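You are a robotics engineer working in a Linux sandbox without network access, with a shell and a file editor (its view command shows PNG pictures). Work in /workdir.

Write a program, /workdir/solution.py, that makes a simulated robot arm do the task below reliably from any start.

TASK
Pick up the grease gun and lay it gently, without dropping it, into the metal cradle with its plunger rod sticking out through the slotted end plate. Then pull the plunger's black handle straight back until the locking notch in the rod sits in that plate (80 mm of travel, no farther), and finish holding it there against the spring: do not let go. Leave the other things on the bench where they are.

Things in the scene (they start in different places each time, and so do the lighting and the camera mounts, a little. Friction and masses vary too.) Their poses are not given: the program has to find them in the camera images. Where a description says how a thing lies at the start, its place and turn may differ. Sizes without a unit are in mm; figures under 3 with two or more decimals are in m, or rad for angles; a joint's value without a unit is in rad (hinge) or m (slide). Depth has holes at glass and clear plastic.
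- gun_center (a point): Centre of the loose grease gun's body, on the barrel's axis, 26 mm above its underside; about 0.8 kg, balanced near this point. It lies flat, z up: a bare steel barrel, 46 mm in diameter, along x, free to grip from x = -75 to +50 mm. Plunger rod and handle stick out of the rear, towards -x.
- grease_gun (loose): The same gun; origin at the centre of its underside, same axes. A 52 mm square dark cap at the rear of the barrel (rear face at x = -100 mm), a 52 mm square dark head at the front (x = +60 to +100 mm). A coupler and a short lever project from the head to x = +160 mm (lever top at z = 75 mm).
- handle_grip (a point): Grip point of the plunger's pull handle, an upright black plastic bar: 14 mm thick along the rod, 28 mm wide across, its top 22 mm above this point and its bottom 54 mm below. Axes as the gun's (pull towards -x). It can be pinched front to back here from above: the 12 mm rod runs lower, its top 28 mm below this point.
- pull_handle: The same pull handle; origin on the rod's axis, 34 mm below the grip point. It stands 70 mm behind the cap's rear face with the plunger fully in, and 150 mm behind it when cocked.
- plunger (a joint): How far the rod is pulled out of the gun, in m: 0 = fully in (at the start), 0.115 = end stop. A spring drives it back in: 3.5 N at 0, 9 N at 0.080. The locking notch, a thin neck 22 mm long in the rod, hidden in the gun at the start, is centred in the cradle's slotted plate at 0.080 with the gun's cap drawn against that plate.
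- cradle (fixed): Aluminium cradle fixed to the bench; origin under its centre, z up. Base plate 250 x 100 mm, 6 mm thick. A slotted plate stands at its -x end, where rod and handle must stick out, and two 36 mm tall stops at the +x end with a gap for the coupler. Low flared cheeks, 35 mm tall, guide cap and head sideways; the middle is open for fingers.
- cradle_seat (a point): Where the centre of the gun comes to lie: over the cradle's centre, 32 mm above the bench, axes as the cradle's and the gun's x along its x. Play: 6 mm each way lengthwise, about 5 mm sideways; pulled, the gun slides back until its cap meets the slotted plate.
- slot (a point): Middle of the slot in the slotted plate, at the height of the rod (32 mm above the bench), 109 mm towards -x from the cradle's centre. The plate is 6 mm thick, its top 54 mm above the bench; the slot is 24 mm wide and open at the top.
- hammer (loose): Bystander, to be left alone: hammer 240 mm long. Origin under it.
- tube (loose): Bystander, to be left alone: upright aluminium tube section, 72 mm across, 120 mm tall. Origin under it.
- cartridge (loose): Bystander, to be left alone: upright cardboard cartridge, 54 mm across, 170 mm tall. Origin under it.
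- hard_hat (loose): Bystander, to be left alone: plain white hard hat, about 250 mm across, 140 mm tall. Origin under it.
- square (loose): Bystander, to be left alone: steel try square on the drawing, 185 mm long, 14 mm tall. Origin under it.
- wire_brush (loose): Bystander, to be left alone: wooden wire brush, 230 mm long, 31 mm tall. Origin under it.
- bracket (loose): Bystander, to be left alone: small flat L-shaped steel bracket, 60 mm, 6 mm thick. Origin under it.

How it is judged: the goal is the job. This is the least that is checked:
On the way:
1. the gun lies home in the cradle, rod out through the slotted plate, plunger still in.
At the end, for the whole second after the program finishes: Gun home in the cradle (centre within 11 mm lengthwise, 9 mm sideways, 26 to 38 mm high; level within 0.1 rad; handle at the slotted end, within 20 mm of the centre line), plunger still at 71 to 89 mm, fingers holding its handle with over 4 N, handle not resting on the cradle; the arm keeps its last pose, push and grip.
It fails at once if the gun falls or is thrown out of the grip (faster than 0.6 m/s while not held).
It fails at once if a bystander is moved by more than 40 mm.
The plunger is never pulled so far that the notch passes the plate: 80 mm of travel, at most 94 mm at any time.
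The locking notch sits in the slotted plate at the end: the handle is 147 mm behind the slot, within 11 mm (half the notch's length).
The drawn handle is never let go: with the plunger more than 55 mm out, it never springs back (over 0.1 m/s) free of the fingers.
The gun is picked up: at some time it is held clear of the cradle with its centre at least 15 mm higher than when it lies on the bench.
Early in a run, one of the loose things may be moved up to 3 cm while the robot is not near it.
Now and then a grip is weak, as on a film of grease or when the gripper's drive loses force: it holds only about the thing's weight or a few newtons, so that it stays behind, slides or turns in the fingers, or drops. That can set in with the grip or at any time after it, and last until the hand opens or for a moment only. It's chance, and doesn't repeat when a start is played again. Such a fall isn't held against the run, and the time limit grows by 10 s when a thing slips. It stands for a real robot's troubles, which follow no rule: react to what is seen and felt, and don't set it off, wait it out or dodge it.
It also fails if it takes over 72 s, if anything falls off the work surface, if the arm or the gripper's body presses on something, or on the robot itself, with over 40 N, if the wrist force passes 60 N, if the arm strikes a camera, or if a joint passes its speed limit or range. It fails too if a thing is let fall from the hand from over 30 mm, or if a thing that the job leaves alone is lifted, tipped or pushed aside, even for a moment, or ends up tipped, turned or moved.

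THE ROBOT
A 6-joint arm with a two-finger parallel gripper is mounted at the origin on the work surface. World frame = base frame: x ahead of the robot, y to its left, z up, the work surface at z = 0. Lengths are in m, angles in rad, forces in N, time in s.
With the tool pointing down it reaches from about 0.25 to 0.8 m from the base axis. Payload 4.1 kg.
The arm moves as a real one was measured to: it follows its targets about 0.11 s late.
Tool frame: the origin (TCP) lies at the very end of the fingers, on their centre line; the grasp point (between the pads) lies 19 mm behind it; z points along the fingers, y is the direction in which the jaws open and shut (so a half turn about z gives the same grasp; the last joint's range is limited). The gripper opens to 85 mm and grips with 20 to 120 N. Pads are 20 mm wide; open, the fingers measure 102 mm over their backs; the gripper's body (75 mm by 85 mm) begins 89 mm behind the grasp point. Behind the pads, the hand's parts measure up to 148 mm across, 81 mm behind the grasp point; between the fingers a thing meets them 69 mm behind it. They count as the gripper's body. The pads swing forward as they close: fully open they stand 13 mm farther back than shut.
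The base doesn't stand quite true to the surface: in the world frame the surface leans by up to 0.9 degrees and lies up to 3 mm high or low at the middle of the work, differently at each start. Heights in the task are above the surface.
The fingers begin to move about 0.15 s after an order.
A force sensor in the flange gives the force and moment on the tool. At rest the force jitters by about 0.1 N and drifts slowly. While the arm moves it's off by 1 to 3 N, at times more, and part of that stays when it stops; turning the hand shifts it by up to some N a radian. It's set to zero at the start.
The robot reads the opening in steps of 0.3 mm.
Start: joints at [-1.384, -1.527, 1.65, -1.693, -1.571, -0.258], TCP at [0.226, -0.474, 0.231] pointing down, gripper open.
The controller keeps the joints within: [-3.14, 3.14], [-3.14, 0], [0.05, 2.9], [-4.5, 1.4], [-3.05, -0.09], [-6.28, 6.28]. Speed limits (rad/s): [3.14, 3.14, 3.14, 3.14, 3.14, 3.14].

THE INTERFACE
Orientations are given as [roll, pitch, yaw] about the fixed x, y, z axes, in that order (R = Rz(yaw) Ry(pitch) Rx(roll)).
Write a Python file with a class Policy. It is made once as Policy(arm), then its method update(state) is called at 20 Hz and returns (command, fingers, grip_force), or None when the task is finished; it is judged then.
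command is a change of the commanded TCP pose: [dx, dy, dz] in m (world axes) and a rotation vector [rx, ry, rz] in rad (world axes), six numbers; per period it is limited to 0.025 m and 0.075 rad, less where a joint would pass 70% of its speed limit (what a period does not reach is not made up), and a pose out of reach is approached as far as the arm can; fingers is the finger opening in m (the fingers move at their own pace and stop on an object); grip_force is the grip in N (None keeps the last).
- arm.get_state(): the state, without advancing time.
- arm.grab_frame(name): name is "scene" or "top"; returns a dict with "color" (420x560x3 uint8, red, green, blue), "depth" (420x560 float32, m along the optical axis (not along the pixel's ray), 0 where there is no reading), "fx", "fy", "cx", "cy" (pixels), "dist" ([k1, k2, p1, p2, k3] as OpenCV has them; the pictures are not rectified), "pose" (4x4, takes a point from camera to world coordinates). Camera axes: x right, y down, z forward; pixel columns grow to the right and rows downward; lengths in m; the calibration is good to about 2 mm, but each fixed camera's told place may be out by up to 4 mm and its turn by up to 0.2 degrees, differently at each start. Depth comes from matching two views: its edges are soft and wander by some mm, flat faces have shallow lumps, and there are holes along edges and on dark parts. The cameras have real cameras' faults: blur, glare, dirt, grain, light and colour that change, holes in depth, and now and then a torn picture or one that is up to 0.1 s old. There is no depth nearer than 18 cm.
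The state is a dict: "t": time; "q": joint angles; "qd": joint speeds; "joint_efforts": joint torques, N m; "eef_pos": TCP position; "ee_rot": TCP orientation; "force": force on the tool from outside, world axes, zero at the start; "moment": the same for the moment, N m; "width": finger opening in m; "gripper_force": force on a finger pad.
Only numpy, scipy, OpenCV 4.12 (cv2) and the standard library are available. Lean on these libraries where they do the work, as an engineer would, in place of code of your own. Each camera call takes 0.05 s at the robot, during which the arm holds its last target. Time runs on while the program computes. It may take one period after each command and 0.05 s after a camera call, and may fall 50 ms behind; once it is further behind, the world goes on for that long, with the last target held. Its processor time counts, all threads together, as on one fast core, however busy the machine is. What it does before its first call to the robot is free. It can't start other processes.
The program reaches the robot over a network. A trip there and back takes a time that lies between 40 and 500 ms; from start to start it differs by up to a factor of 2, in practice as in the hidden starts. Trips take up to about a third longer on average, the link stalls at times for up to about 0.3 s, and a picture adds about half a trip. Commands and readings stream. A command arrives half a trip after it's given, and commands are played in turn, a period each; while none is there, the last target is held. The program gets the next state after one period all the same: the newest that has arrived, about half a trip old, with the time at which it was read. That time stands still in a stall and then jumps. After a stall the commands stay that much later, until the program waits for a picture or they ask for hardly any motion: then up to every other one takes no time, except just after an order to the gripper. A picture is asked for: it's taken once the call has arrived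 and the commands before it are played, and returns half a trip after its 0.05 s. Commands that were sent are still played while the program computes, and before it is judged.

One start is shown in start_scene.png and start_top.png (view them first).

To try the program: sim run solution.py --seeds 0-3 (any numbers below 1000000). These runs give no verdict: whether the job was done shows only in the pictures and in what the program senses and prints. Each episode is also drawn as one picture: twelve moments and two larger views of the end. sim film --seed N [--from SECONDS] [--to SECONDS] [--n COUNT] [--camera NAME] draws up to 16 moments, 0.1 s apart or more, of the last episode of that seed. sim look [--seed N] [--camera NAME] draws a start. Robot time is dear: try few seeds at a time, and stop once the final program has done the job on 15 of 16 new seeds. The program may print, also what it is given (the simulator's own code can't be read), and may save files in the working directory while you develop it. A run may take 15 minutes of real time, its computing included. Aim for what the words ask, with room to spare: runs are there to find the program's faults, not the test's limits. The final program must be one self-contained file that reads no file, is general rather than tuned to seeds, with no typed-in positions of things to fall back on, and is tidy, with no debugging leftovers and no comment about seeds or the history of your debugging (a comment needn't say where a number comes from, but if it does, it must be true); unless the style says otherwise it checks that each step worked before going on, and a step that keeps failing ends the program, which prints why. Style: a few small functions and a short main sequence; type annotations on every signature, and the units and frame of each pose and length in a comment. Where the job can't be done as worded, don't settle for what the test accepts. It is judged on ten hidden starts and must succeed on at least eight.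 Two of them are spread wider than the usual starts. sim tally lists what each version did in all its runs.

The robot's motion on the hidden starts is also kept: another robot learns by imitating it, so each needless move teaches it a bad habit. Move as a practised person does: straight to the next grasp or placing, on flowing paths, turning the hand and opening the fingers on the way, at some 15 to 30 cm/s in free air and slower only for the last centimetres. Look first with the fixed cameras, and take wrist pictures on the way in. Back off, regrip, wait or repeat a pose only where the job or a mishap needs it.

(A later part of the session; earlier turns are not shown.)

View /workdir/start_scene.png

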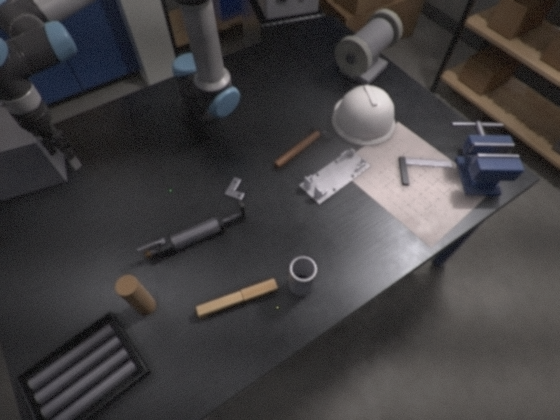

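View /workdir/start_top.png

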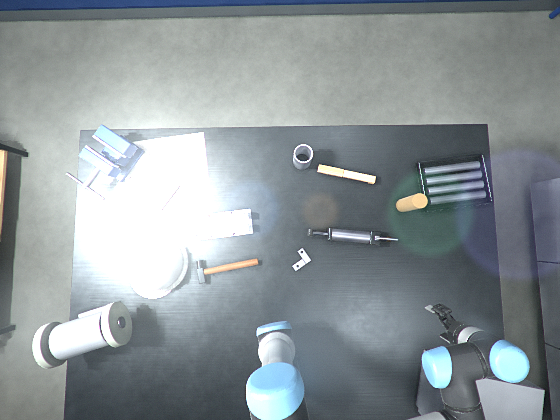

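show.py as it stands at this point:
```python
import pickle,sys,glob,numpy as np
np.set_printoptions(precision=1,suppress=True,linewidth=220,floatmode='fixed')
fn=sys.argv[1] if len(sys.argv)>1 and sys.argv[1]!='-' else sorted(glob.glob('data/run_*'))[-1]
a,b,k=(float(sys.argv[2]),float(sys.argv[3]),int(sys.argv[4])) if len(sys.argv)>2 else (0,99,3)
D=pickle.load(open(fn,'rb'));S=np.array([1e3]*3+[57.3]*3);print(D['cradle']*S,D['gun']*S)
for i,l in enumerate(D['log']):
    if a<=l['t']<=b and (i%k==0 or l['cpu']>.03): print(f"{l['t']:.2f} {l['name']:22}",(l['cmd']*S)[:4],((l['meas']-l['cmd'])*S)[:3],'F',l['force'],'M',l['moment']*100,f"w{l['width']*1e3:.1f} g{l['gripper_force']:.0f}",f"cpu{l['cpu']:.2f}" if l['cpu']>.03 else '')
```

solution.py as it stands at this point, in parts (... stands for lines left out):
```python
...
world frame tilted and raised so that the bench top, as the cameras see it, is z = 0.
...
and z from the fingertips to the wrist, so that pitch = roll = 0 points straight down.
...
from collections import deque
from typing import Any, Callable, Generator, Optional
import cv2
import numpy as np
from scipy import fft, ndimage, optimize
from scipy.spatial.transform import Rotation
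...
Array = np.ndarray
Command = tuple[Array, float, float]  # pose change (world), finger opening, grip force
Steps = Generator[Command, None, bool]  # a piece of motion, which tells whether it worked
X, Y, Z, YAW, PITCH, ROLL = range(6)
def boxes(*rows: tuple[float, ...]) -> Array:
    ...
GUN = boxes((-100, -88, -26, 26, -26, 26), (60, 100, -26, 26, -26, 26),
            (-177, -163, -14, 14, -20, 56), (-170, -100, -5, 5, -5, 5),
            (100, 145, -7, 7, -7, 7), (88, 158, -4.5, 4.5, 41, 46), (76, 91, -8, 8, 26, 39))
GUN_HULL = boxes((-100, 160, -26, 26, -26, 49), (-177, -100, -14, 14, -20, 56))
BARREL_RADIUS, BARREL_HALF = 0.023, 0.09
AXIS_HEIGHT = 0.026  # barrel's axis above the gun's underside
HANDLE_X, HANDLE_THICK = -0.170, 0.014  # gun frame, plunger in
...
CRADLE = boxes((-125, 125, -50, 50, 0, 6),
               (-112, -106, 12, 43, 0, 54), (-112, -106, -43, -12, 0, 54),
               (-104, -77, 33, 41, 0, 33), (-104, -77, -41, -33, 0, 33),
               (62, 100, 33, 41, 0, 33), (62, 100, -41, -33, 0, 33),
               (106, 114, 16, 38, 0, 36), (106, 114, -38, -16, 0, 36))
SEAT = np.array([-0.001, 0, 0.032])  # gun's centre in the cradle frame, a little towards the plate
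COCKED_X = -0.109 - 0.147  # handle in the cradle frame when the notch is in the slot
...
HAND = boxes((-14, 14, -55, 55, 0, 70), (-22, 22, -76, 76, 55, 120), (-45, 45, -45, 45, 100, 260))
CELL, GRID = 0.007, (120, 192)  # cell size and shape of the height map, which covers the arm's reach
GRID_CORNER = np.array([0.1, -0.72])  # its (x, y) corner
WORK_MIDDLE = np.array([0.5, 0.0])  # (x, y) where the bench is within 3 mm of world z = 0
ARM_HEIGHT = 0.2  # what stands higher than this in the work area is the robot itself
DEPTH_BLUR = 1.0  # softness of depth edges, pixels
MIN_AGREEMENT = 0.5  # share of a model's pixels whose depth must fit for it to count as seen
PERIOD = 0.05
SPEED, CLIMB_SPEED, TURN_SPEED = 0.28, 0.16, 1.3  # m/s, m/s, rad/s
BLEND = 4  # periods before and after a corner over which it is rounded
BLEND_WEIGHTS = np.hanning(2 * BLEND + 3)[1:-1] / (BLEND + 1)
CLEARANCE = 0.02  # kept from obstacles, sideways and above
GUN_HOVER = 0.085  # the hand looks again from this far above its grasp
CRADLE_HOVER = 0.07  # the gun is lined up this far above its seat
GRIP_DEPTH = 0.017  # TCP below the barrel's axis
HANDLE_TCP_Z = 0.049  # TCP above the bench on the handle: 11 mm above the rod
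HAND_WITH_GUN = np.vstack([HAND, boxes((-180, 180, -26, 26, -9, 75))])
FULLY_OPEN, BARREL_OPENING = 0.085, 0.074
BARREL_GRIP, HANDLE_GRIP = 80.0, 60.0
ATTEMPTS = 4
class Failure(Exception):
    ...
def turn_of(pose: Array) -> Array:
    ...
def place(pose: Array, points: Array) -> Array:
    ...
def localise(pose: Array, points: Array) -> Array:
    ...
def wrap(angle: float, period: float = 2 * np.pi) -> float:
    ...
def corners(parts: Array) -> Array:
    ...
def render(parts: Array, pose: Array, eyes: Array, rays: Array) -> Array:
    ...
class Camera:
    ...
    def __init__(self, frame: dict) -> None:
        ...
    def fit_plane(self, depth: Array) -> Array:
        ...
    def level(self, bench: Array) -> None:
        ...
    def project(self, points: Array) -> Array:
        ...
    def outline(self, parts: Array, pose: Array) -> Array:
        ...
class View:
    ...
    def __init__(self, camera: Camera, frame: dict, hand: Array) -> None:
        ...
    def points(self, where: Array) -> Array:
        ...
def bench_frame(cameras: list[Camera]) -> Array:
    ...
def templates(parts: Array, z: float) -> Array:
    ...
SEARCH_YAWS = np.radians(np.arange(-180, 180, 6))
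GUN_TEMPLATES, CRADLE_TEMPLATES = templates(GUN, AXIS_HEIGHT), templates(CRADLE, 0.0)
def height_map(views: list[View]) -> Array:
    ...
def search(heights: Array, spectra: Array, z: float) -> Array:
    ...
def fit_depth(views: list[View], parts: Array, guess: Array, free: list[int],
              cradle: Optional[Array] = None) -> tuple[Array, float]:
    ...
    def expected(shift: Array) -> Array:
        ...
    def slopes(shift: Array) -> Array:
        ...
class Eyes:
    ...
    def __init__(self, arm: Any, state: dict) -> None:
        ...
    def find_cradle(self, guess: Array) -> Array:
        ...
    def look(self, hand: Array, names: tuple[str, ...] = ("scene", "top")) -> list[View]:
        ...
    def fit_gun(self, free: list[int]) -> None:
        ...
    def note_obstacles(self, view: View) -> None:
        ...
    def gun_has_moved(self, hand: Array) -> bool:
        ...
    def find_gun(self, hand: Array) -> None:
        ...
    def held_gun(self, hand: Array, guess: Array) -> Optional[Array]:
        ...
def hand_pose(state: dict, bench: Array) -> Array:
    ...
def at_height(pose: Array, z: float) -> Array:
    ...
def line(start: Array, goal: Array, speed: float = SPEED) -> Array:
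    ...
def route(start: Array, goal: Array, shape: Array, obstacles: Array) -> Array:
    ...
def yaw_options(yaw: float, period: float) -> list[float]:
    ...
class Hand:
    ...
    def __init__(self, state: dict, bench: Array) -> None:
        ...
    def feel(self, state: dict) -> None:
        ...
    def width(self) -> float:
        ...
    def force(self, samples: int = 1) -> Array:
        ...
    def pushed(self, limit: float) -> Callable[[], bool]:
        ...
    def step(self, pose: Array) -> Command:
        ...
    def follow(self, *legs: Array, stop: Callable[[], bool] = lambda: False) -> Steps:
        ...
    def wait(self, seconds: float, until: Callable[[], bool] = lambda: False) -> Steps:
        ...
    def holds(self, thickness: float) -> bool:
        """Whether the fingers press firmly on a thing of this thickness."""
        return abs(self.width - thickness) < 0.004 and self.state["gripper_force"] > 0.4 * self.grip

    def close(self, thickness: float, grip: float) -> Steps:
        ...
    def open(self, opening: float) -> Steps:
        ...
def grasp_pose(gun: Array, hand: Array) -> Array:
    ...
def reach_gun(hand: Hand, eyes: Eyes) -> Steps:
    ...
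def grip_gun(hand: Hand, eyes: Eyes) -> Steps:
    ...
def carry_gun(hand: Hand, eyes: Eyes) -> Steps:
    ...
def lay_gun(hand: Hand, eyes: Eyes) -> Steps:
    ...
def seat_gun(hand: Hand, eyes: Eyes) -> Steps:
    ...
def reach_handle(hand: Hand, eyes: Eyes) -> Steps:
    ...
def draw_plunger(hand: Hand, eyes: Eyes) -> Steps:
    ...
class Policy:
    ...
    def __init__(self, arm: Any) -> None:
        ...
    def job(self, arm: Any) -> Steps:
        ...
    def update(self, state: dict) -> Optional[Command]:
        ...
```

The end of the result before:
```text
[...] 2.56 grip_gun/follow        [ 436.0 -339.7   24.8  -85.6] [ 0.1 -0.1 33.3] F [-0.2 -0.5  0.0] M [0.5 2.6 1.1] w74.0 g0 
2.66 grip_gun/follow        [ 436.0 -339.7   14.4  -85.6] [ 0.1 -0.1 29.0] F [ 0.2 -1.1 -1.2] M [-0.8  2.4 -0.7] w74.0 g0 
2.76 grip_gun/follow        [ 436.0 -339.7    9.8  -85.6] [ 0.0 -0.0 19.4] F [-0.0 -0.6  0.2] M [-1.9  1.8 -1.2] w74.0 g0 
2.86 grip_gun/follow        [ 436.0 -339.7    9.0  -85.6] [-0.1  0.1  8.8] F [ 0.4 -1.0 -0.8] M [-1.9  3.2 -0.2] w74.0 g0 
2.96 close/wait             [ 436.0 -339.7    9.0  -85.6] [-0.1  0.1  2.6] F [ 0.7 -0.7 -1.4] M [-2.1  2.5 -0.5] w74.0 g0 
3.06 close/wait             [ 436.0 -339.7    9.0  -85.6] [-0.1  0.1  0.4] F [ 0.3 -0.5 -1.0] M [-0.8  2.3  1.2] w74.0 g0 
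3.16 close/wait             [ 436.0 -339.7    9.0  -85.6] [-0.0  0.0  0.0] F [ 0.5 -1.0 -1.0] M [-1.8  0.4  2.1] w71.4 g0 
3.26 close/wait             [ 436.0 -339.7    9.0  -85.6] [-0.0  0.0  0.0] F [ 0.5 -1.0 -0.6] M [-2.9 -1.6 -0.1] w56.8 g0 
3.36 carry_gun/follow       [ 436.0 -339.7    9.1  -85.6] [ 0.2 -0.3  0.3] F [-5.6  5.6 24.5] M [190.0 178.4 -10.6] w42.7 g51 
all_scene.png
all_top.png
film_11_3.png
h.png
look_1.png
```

```bash
cd /workdir; python - <<'E'
s=open('part2.py').read()
s=s.replace("abs(self.width - thickness) < 0.004 and","-0.009 < self.width - thickness < 0.003 and")
open('part2.py','w').write(s)
E
cat > go.sh <<'E'
cat part1.py part2.py > solution.py; cat solution.py hook.py > dev.py; sim run dev.py --seeds $1
E
sh go.sh 3; python show.py - 3.1 99 2
```

```text
seed 3: ran (15.61 s)
  peaks (forces smoothed over 0.04 s; joint_speed as a share of its limit): {'wrist_N': 18.81, 'joint_speed': 0.52}
  printed:
    held [ 0.2 -1.6 -4.8 -0.1 -0.9  0. ]
    touch True 0.0008695652173913021
    True
    /workdir/data/run_1799216389228_5055.pkl
seed 3 drawn, picture: /workdir/pics/film_12_3.png
1 run
[585.6  72.6   0.0  93.0   0.0   0.0] [ 436.0 -339.7   26.0  -85.6    0.0    0.0]
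3.16 close/wait             [ 436.0 -339.7    9.0  -85.6] [-0.0  0.0  0.0] F [ 0.5 -1.0 -1.0] M [-1.8  0.4  2.1] w71.4 g0 
3.26 close/wait             [ 436.0 -339.7    9.0  -85.6] [-0.0  0.0  0.0] F [ 0.5 -1.0 -0.6] M [-2.9 -1.6 -0.1] w56.8 g0 
3.36 carry_gun/follow       [ 436.0 -339.7    9.1  -85.6] [ 0.2 -0.3  0.3] F [-5.6  5.6 24.5] M [190.0 178.4 -10.6] w42.7 g51 
3.46 carry_gun/follow       [ 436.0 -339.7   11.4  -85.6] [ 0.5 -0.6 -1.4] F [-1.3  0.8 13.0] M [51.4 46.0 -9.1] w40.6 g82 
3.56 carry_gun/follow       [ 436.1 -339.6   18.8  -85.6] [ 0.4 -0.7 -8.7] F [ 1.3 -2.2  4.9] M [-39.5 -30.5 -11.7] w40.6 g81 
3.66 carry_gun/follow       [ 437.0 -337.0   29.5  -86.8] [ -1.3  -2.4 -18.8] F [ -0.7  -0.6 -11.2] M [ 8.6 13.3 -0.3] w40.6 g82 
3.76 carry_gun/follow       [ 440.1 -328.6   37.8  -90.5] [ -4.5 -10.2 -21.7] F [  0.4  -0.5 -10.7] M [-6.7  5.8  1.9] w40.6 g82 
3.86 carry_gun/follow       [ 445.2 -314.4   41.7  -96.7] [ -8.9 -22.6 -16.1] F [ -0.6  -1.4 -10.4] M [-18.7  10.7   1.5] w40.6 g82 
3.96 carry_gun/follow       [ 451.3 -297.8   43.7 -104.1] [-12.3 -32.6  -9.3] F [-0.1 -1.9 -8.4] M [-26.6  10.6   3.3] w40.6 g82 
4.06 carry_gun/follow       [ 457.4 -281.0   45.6 -111.5] [-13.9 -37.0  -6.0] F [ 0.3 -2.7 -7.9] M [-14.2  10.1   2.6] w40.6 g82 
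4.16 carry_gun/follow       [ 463.5 -264.2   47.4 -118.9] [-14.3 -38.1  -5.1] F [ 1.5 -1.3 -9.2] M [-4.5  3.4  1.0] w40.6 g82 
4.26 carry_gun/follow       [ 469.6 -247.4   49.3 -126.3] [-14.4 -38.2  -5.0] F [ 0.8 -1.5 -9.6] M [-3.0  2.2  2.0] w40.6 g82 
4.36 carry_gun/follow       [ 475.7 -230.6   51.2 -133.7] [-14.4 -38.2  -5.0] F [ 0.7 -3.2 -9.3] M [-3.1  1.9  0.4] w40.6 g82 
4.46 carry_gun/follow       [ 481.8 -213.8   53.1 -141.1] [-14.3 -38.3  -5.0] F [-0.7 -2.5 -9.1] M [-4.4  3.1  0.6] w40.6 g82 
4.56 carry_gun/follow       [ 487.9 -197.0   55.0 -148.5] [-14.4 -38.2  -5.0] F [ -0.1  -1.4 -10.1] M [-1.7  1.4  1.2] w40.6 g82 
4.66 carry_gun/follow       [ 494.0 -180.2   56.8 -155.9] [-14.4 -38.3  -5.0] F [ 0.5 -2.4 -9.1] M [-3.5  2.1  0.5] w40.6 g82 
4.76 carry_gun/follow       [ 500.1 -163.4   58.7 -163.3] [-14.4 -38.3  -5.0] F [ -0.9  -1.7 -10.1] M [-4.3  3.1  1.4] w40.6 g82 
4.86 carry_gun/follow       [ 506.2 -146.6   61.0 -170.7] [-14.4 -38.3  -5.4] F [ -0.0  -2.1 -10.1] M [-4.0  1.6  2.2] w40.6 g82 
4.96 carry_gun/follow       [ 512.3 -129.8   65.0 -178.1] [-14.4 -38.3  -7.5] F [ -0.3  -2.2 -10.2] M [-5.0  1.4  3.2] w40.6 g82 
5.06 carry_gun/follow       [ 518.5 -113.1   70.2 -185.6] [-14.5 -38.3 -10.5] F [ 0.3 -3.0 -9.6] M [-4.8  2.2  2.0] w40.6 g82 
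5.16 carry_gun/follow       [ 524.6  -96.3   75.4 -193.0] [-14.5 -38.3 -12.3] F [ -0.2  -2.9 -10.5] M [-5.1  3.3  1.6] w40.6 g82 
5.26 carry_gun/follow       [ 530.7  -79.5   79.6 -200.4] [-14.5 -38.4 -11.6] F [ 0.1 -3.9 -9.9] M [-5.1  1.1  2.4] w40.6 g82 
5.36 carry_gun/follow       [ 536.8  -62.7   82.3 -207.8] [-14.5 -38.4  -9.2] F [-0.2 -2.7 -8.9] M [-6.1  2.5  3.3] w40.6 g82 
5.46 carry_gun/follow       [ 542.9  -45.9   83.0 -215.2] [-14.4 -38.5  -5.5] F [-1.0 -2.5 -8.7] M [-6.9  2.0  3.1] w40.6 g82 
5.56 carry_gun/follow       [ 549.0  -29.1   83.0 -222.6] [-14.4 -38.5  -2.3] F [-0.1 -3.0 -9.3] M [-6.9  2.4  2.0] w40.6 g82 
5.66 carry_gun/follow       [ 555.1  -12.3   83.0 -230.0] [-14.4 -38.5  -1.0] F [-1.7 -3.0 -8.7] M [-6.9  4.3  2.7] w40.6 g82 
5.76 carry_gun/follow       [ 561.2    4.5   83.0 -237.4] [-14.5 -38.5  -0.8] F [-1.1 -2.6 -8.8] M [-6.2  4.7  2.2] w40.6 g82 
5.86 carry_gun/follow       [ 567.3   21.3   83.0 -244.8] [-14.5 -38.5  -0.7] F [ -1.8  -3.2 -10.0] M [-8.4  3.5  2.1] w40.6 g82 
5.96 carry_gun/follow       [ 573.4   38.1   83.1 -252.2] [-14.5 -38.6  -0.9] F [-1.0 -3.0 -9.3] M [-9.0  3.4  1.9] w40.6 g82 
6.06 carry_gun/follow       [ 579.2   53.9   83.7 -259.2] [-14.2 -37.7  -1.4] F [-2.7 -3.2 -8.5] M [-8.3  4.9  2.0] w40.6 g82 
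6.16 carry_gun/follow       [ 583.4   65.5   84.4 -264.3] [-12.3 -32.5  -2.1] F [-1.9 -3.5 -9.3] M [-6.4  3.2  0.7] w40.6 g82 
6.26 carry_gun/follow       [ 585.3   70.7   84.9 -266.6] [ -8.4 -21.7  -2.2] F [-2.0 -0.6 -9.5] M [6.3 0.5 1.5] w40.6 g82 
6.36 carry_gun/follow       [ 585.6   71.6   85.0 -267.0] [-4.2 -9.9 -1.6] F [ -1.5  -0.5 -10.0] M [15.1 -3.2 -1.1] w40.6 g82 
6.46 lay_gun/wait           [ 585.6   71.6   85.0 -267.0] [-1.7 -2.8 -1.1] F [-1.2 -1.0 -9.1] M [13.3 -2.8 -2.1] w40.6 g82 
6.51 lay_gun/wait           [ 585.6   71.6   85.0 -267.0] [-1.1 -1.1 -1.0] F [-2.0 -1.4 -8.8] M [ 8.3 -2.4  0.3] w40.6 g82 cpu0.23
6.88 lay_gun/follow         [ 585.6   71.6   85.0 -267.0] [-0.6  0.1 -0.8] F [-2.2 -1.7 -8.8] M [-5.5  4.9  1.9] w40.6 g82 
6.98 lay_gun/follow         [ 585.6   71.8   84.2 -267.0] [-0.6 -0.1 -0.0] F [-2.3 -1.4 -8.8] M [-5.8  4.4  1.0] w40.6 g82 
7.08 lay_gun/follow         [ 585.6   72.2   81.7 -267.0] [-0.5 -0.5  2.5] F [-2.3 -1.8 -8.7] M [-5.8  5.0  0.9] w40.6 g82 
7.18 lay_gun/follow         [ 585.5   72.7   77.0 -267.0] [-0.5 -0.9  6.6] F [-2.0 -1.6 -8.7] M [-6.6  3.6  1.6] w40.6 g82 
7.28 lay_gun/follow         [ 585.5   73.1   70.5 -266.9] [-0.4 -1.0 11.0] F [-2.1 -2.6 -8.7] M [-7.9  4.4  1.2] w40.6 g82 
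7.38 lay_gun/follow         [ 585.5   73.2   63.0 -266.9] [-0.5 -0.6 14.5] F [-2.5 -2.0 -8.8] M [-4.9  4.3  1.4] w40.6 g82 
7.48 lay_gun/follow         [ 585.5   73.2   55.0 -266.9] [-0.5 -0.2 16.6] F [-2.2 -2.0 -9.5] M [-7.0  5.6  2.7] w40.6 g82 
7.58 lay_gun/follow         [ 585.5   73.2   47.0 -266.9] [-0.5  0.0 17.4] F [-1.9 -2.5 -9.0] M [-7.4  5.1  2.3] w40.6 g82 
7.68 lay_gun/follow         [ 585.5   73.2   39.0 -266.9] [-0.6  0.1 17.6] F [-2.6 -1.3 -8.8] M [-5.5  3.2  2.2] w40.6 g82 
7.78 lay_gun/follow         [ 585.5   73.2   31.1 -266.9] [-0.6  0.1 17.5] F [-2.4 -2.0 -9.5] M [-5.6  4.5  0.6] w40.6 g82 
7.88 lay_gun/follow         [ 585.5   73.2   24.3 -266.9] [-0.6  0.1 16.3] F [-1.9 -2.0 -8.9] M [-6.5  3.2  1.2] w40.6 g82 
7.98 lay_gun/follow         [ 585.5   73.2   20.3 -266.9] [-0.6  0.1 12.4] F [-2.8 -1.6 -9.3] M [-6.0  5.9  2.1] w40.6 g82 
8.08 lay_gun/follow         [ 585.5   73.2   19.1 -266.9] [-0.7  0.1  6.6] F [-2.0 -1.9 -9.6] M [-7.1  4.8  1.2] w40.6 g82 
8.18 lay_gun/follow         [ 585.5   73.2   19.0 -266.9] [-0.8  0.1  1.9] F [ -1.9  -2.6 -10.2] M [-5.4  6.9  1.3] w40.6 g82 
8.28 lay_gun/follow         [ 585.5   73.2   18.9 -266.9] [-0.8  0.1 -0.1] F [-1.9 -1.5 -9.5] M [-6.0  5.8  2.7] w40.6 g82 
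8.38 lay_gun/follow         [ 585.5   73.2   18.5 -266.9] [-0.7  0.1 -0.2] F [-2.0 -2.2 -9.1] M [-5.1  5.0  0.5] w40.6 g82 
8.48 lay_gun/follow         [ 585.5   73.2   17.8 -266.9] [-0.7  0.1  0.3] F [-2.0 -2.0 -9.3] M [-6.8  4.2  2.5] w40.6 g82 
8.58 lay_gun/follow         [ 585.5   73.2   17.0 -266.9] [-0.7  0.1  0.8] F [-1.8 -1.7 -9.6] M [-6.0  4.1  2.2] w40.6 g82 
8.68 lay_gun/follow         [ 585.5   73.2   16.3 -266.9] [-0.7  0.1  1.0] F [-2.1 -1.3 -9.3] M [-7.0  4.2  1.6] w40.6 g82 
8.78 open/wait              [ 585.5   73.2   15.9 -266.9] [-0.6  0.0  0.8] F [-3.9 -1.0 -1.6] M [-5.6 72.4  4.9] w40.6 g83 
8.88 open/wait              [ 585.5   73.2   15.9 -266.9] [-0.2  0.0  0.6] F [-6.0 -1.4  7.4] M [ -0.5 152.9   7.3] w40.6 g83 
8.98 open/wait              [ 585.5   73.2   15.9 -266.9] [ 0.1 -0.0  0.6] F [-6.1 -1.2 10.6] M [  0.4 178.8   7.8] w40.6 g84 
9.08 reach_handle/follow    [ 585.5   73.2   16.0 -266.9] [-0.2  0.0 -0.3] F [-2.4 -0.9 -0.8] M [-2.7  5.2  1.0] w50.4 g0 
9.18 reach_handle/follow    [ 585.5   73.2   18.4 -266.9] [-0.0 -0.0 -2.5] F [-2.6 -1.7 -0.8] M [-2.9  6.3  1.9] w65.3 g0 
9.28 reach_handle/follow    [ 585.5   73.2   26.1 -266.9] [ -0.0   0.0 -10.0] F [-2.6 -1.6 -0.9] M [-3.9  6.0  1.1] w74.0 g0 
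9.38 reach_handle/follow    [ 585.5   73.2   39.1 -266.9] [ -0.1  -0.0 -21.2] F [-2.7 -1.8 -2.2] M [-3.9  7.6  1.5] w64.2 g0 
9.48 reach_handle/follow    [ 585.5   73.2   54.3 -266.9] [ -0.2  -0.0 -30.3] F [-2.2 -2.6 -1.1] M [-5.5  6.7  1.7] w59.9 g0 
9.58 reach_handle/follow    [ 585.5   72.5   68.9 -266.5] [ -0.2   0.7 -33.6] F [-3.1 -1.6 -1.2] M [-2.5  6.4  2.4] w59.9 g0 
9.68 reach_handle/follow    [ 585.7   68.3   80.3 -264.3] [ -0.2   5.0 -30.6] F [-2.3 -2.0 -1.0] M [-4.5  4.9  0.4] w59.9 g0 
9.78 reach_handle/follow    [ 586.2   58.8   86.7 -259.4] [ -0.6  13.8 -22.3] F [-2.3 -1.1 -1.4] M [-2.1  4.0  1.8] w59.9 g0 
9.88 reach_handle/follow    [ 586.9   45.8   89.8 -252.5] [ -1.0  23.4 -13.1] F [-1.7 -1.6  0.2] M [4.1 5.3 2.1] w59.9 g0 
9.98 reach_handle/follow    [ 587.6   32.1   92.2 -245.4] [-1.3 29.2 -7.6] F [-1.7 -1.7 -1.2] M [2.9 4.5 0.2] w59.9 g0 
10.08 reach_handle/follow    [ 588.3   18.4   94.6 -238.2] [-1.5 31.2 -5.8] F [-1.8 -1.2 -1.4] M [-2.6  6.7  1.3] w59.9 g0 
10.18 reach_handle/follow    [ 589.1    4.7   97.0 -231.0] [-1.5 31.5 -5.5] F [-2.1 -1.7 -1.4] M [-5.2  5.1  1.6] w59.9 g0 
10.28 reach_handle/follow    [ 589.8   -9.0   99.4 -223.8] [-1.6 31.5 -5.5] F [-2.0 -3.0 -0.3] M [-4.9  4.9  0.6] w59.9 g0 
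10.38 reach_handle/follow    [ 590.5  -22.7  101.8 -216.6] [-1.6 31.5 -5.5] F [-1.8 -1.5 -1.6] M [-4.0  3.7  0.9] w59.9 g0 
10.48 reach_handle/follow    [ 591.2  -36.4  104.2 -209.4] [-1.6 31.6 -5.5] F [-2.3 -1.7 -1.3] M [-3.8  4.4  1.2] w59.9 g0 
10.58 reach_handle/follow    [ 591.9  -50.1  106.6 -202.2] [-1.6 31.6 -5.5] F [-0.7 -1.4 -1.5] M [-3.0  4.0  0.4] w59.9 g0 
10.68 reach_handle/follow    [ 592.6  -63.9  109.0 -195.0] [-1.6 31.6 -5.5] F [-1.4 -2.4 -1.8] M [-4.5  2.4  2.2] w59.9 g0 
10.78 reach_handle/follow    [ 593.4  -77.4  111.3 -187.9] [-1.6 31.4 -5.4] F [-1.9 -1.7 -1.4] M [-5.2  2.5  1.8] w59.9 g0 
10.88 reach_handle/follow    [ 594.0  -89.0  111.4 -181.8] [-1.5 29.3 -3.2] F [-1.5 -1.7 -1.4] M [-3.9  3.2  2.9] w59.9 g0 
10.98 reach_handle/follow    [ 594.3  -95.9  106.6 -178.2] [-1.1 22.6  3.9] F [-0.4 -3.0 -0.7] M [-5.6  3.1  0.8] w59.9 g0 
11.08 reach_handle/follow    [ 594.4  -98.0   96.9 -177.1] [-0.5 12.6 14.4] F [-0.2 -1.9 -1.0] M [-8.5  1.7  0.8] w59.9 g0 
11.18 reach_handle/follow    [ 594.4  -98.1   85.0 -177.0] [-0.0  4.6 22.8] F [-0.0 -1.8  0.2] M [-13.0   1.9   2.1] w59.9 g0 
11.28 reach_handle/follow    [ 594.4  -98.1   73.0 -177.0] [ 0.1  0.9 26.5] F [-0.7 -3.3 -1.0] M [-10.8   3.1   4.0] w59.9 g0 
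11.38 reach_handle/follow    [ 594.4  -98.1   61.6 -177.0] [ 0.1  0.1 26.8] F [-0.5 -2.5 -0.1] M [-5.7  2.2  2.0] w59.9 g0 
11.48 reach_handle/follow    [ 594.4  -98.1   53.4 -177.0] [ 0.1 -0.0 23.2] F [-1.9 -2.3 -1.2] M [-4.6  4.8  2.6] w59.9 g0 
11.58 reach_handle/follow    [ 594.4  -98.1   49.6 -177.0] [ 0.0  0.0 15.5] F [-0.9 -2.4 -0.4] M [-4.5  2.5  2.9] w59.9 g0 
11.68 reach_handle/follow    [ 594.4  -98.1   49.0 -177.0] [-0.1  0.0  7.1] F [-0.7 -2.6 -1.6] M [-4.6  3.0  2.1] w59.9 g0 
11.78 close/wait             [ 594.4  -98.1   49.0 -177.0] [-0.1  0.0  2.0] F [-1.2 -2.9 -1.0] M [-5.4  3.6  2.5] w59.9 g0 
11.88 close/wait             [ 594.4  -98.1   49.0 -177.0] [-0.1  0.0  0.3] F [-0.3 -2.3 -0.8] M [-6.3  1.7  2.0] w59.9 g0 
11.98 close/wait             [ 594.4  -98.1   49.0 -177.0] [-0.0  0.0  0.0] F [ 0.1 -2.1 -1.1] M [-4.0  0.9  0.8] w57.6 g0 
12.08 close/wait             [ 594.4  -98.1   49.0 -177.0] [-0.0  0.0  0.0] F [-0.3 -2.2 -1.0] M [-4.5  1.0  1.2] w42.9 g0 
12.18 close/wait             [ 594.4  -98.1   49.0 -177.0] [0.0 0.0 0.0] F [-0.5 -2.2 -0.8] M [-4.7  2.0  1.9] w27.8 g0 
12.28 close/wait             [ 594.4  -98.1   49.0 -177.0] [ 0.0  0.2 -0.0] F [-0.5  0.2  5.1] M [74.0 12.1 -5.6] w13.1 g20 
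12.38 draw_plunger/follow    [ 594.5  -98.5   49.0 -177.0] [0.2 0.5 0.3] F [-0.1 -1.2  1.8] M [31.0 -5.9  1.8] w11.3 g61 
12.48 draw_plunger/follow    [ 594.6 -100.9   49.0 -177.0] [0.1 2.9 0.3] F [-0.2 -0.9  1.7] M [34.3 -4.8  2.0] w11.3 g61 
12.58 draw_plunger/follow    [ 594.9 -106.3   49.0 -177.0] [-0.2  8.0  0.2] F [-0.3  0.6  1.9] M [68.8  7.3 -0.3] w11.3 g61 
12.68 draw_plunger/follow    [ 595.2 -113.6   49.0 -177.0] [-0.5 13.4  0.2] F [-0.9  0.4  2.3] M [71.3  8.7  2.4] w11.3 g61 
12.78 draw_plunger/follow    [ 595.6 -121.3   49.0 -177.0] [-0.7 16.9  0.2] F [-1.9  2.8  3.1] M [117.6  21.2   2.7] w11.3 g61 
12.88 draw_plunger/follow    [ 596.0 -129.0   49.0 -177.0] [-0.7 18.1  0.2] F [-1.3  3.2  2.1] M [129.1  21.0   3.6] w11.3 g61 
12.98 draw_plunger/follow    [ 596.4 -136.7   49.0 -177.0] [-0.7 18.3  0.2] F [-0.6  3.4  2.3] M [140.2  15.0   6.4] w11.3 g61 
13.08 draw_plunger/follow    [ 596.9 -144.4   49.0 -177.0] [-0.7 18.4  0.2] F [-1.2  3.8  2.5] M [157.0  10.1   7.6] w11.3 g61 
13.18 draw_plunger/follow    [ 597.3 -152.1   49.0 -177.0] [-0.7 18.5  0.2] F [-0.6  4.2  2.6] M [170.4   3.6   7.8] w11.3 g61 
13.28 draw_plunger/follow    [ 597.7 -159.9   49.0 -177.0] [-0.7 18.6  0.2] F [-0.3  4.2  2.6] M [187.4  -5.4   9.3] w11.3 g61 
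13.38 draw_plunger/follow    [ 598.1 -167.6   49.0 -177.0] [-0.7 18.6  0.1] F [0.8 4.7 2.9] M [201.9 -10.1   8.0] w11.3 g61 
13.48 draw_plunger/follow    [ 598.4 -174.9   49.0 -177.0] [-0.6 18.3  0.1] F [0.8 6.0 2.4] M [218.0 -13.2   7.1] w11.3 g61 
13.58 draw_plunger/follow    [ 598.7 -180.2   49.0 -177.0] [-0.5 16.0  0.1] F [-0.0  6.1  0.6] M [233.4 -17.7   8.0] w11.3 g61 
13.68 draw_plunger/follow    [ 598.8 -182.6   49.0 -177.0] [-0.2 11.1  0.1] F [0.2 6.5 2.6] M [244.7 -20.1  11.4] w11.3 g61 
13.78 draw_plunger/follow    [ 598.9 -183.0   49.0 -177.0] [0.1 5.8 0.0] F [-0.1  6.4  3.1] M [252.8 -24.1  10.9] w11.3 g61 
13.88 draw_plunger/wait      [ 598.9 -183.0   49.0 -177.0] [0.2 2.5 0.0] F [0.7 7.3 2.1] M [257.6 -27.5   9.8] w11.3 g61 
13.98 draw_plunger/wait      [ 598.9 -183.0   49.0 -177.0] [0.3 1.4 0.0] F [0.4 7.7 2.1] M [261.3 -31.8   8.7] w11.3 g61 
14.08 draw_plunger/wait      [ 598.9 -183.0   49.0 -177.0] [0.3 1.3 0.0] F [0.6 8.0 1.9] M [264.4 -29.2   9.0] w11.3 g61 
14.18 draw_plunger/wait      [ 598.9 -183.0   49.0 -177.0] [0.3 1.2 0.0] F [0.2 8.0 2.1] M [263.9 -28.4   7.3] w11.3 g61
```

View /workdir/pics/film_12_3.png

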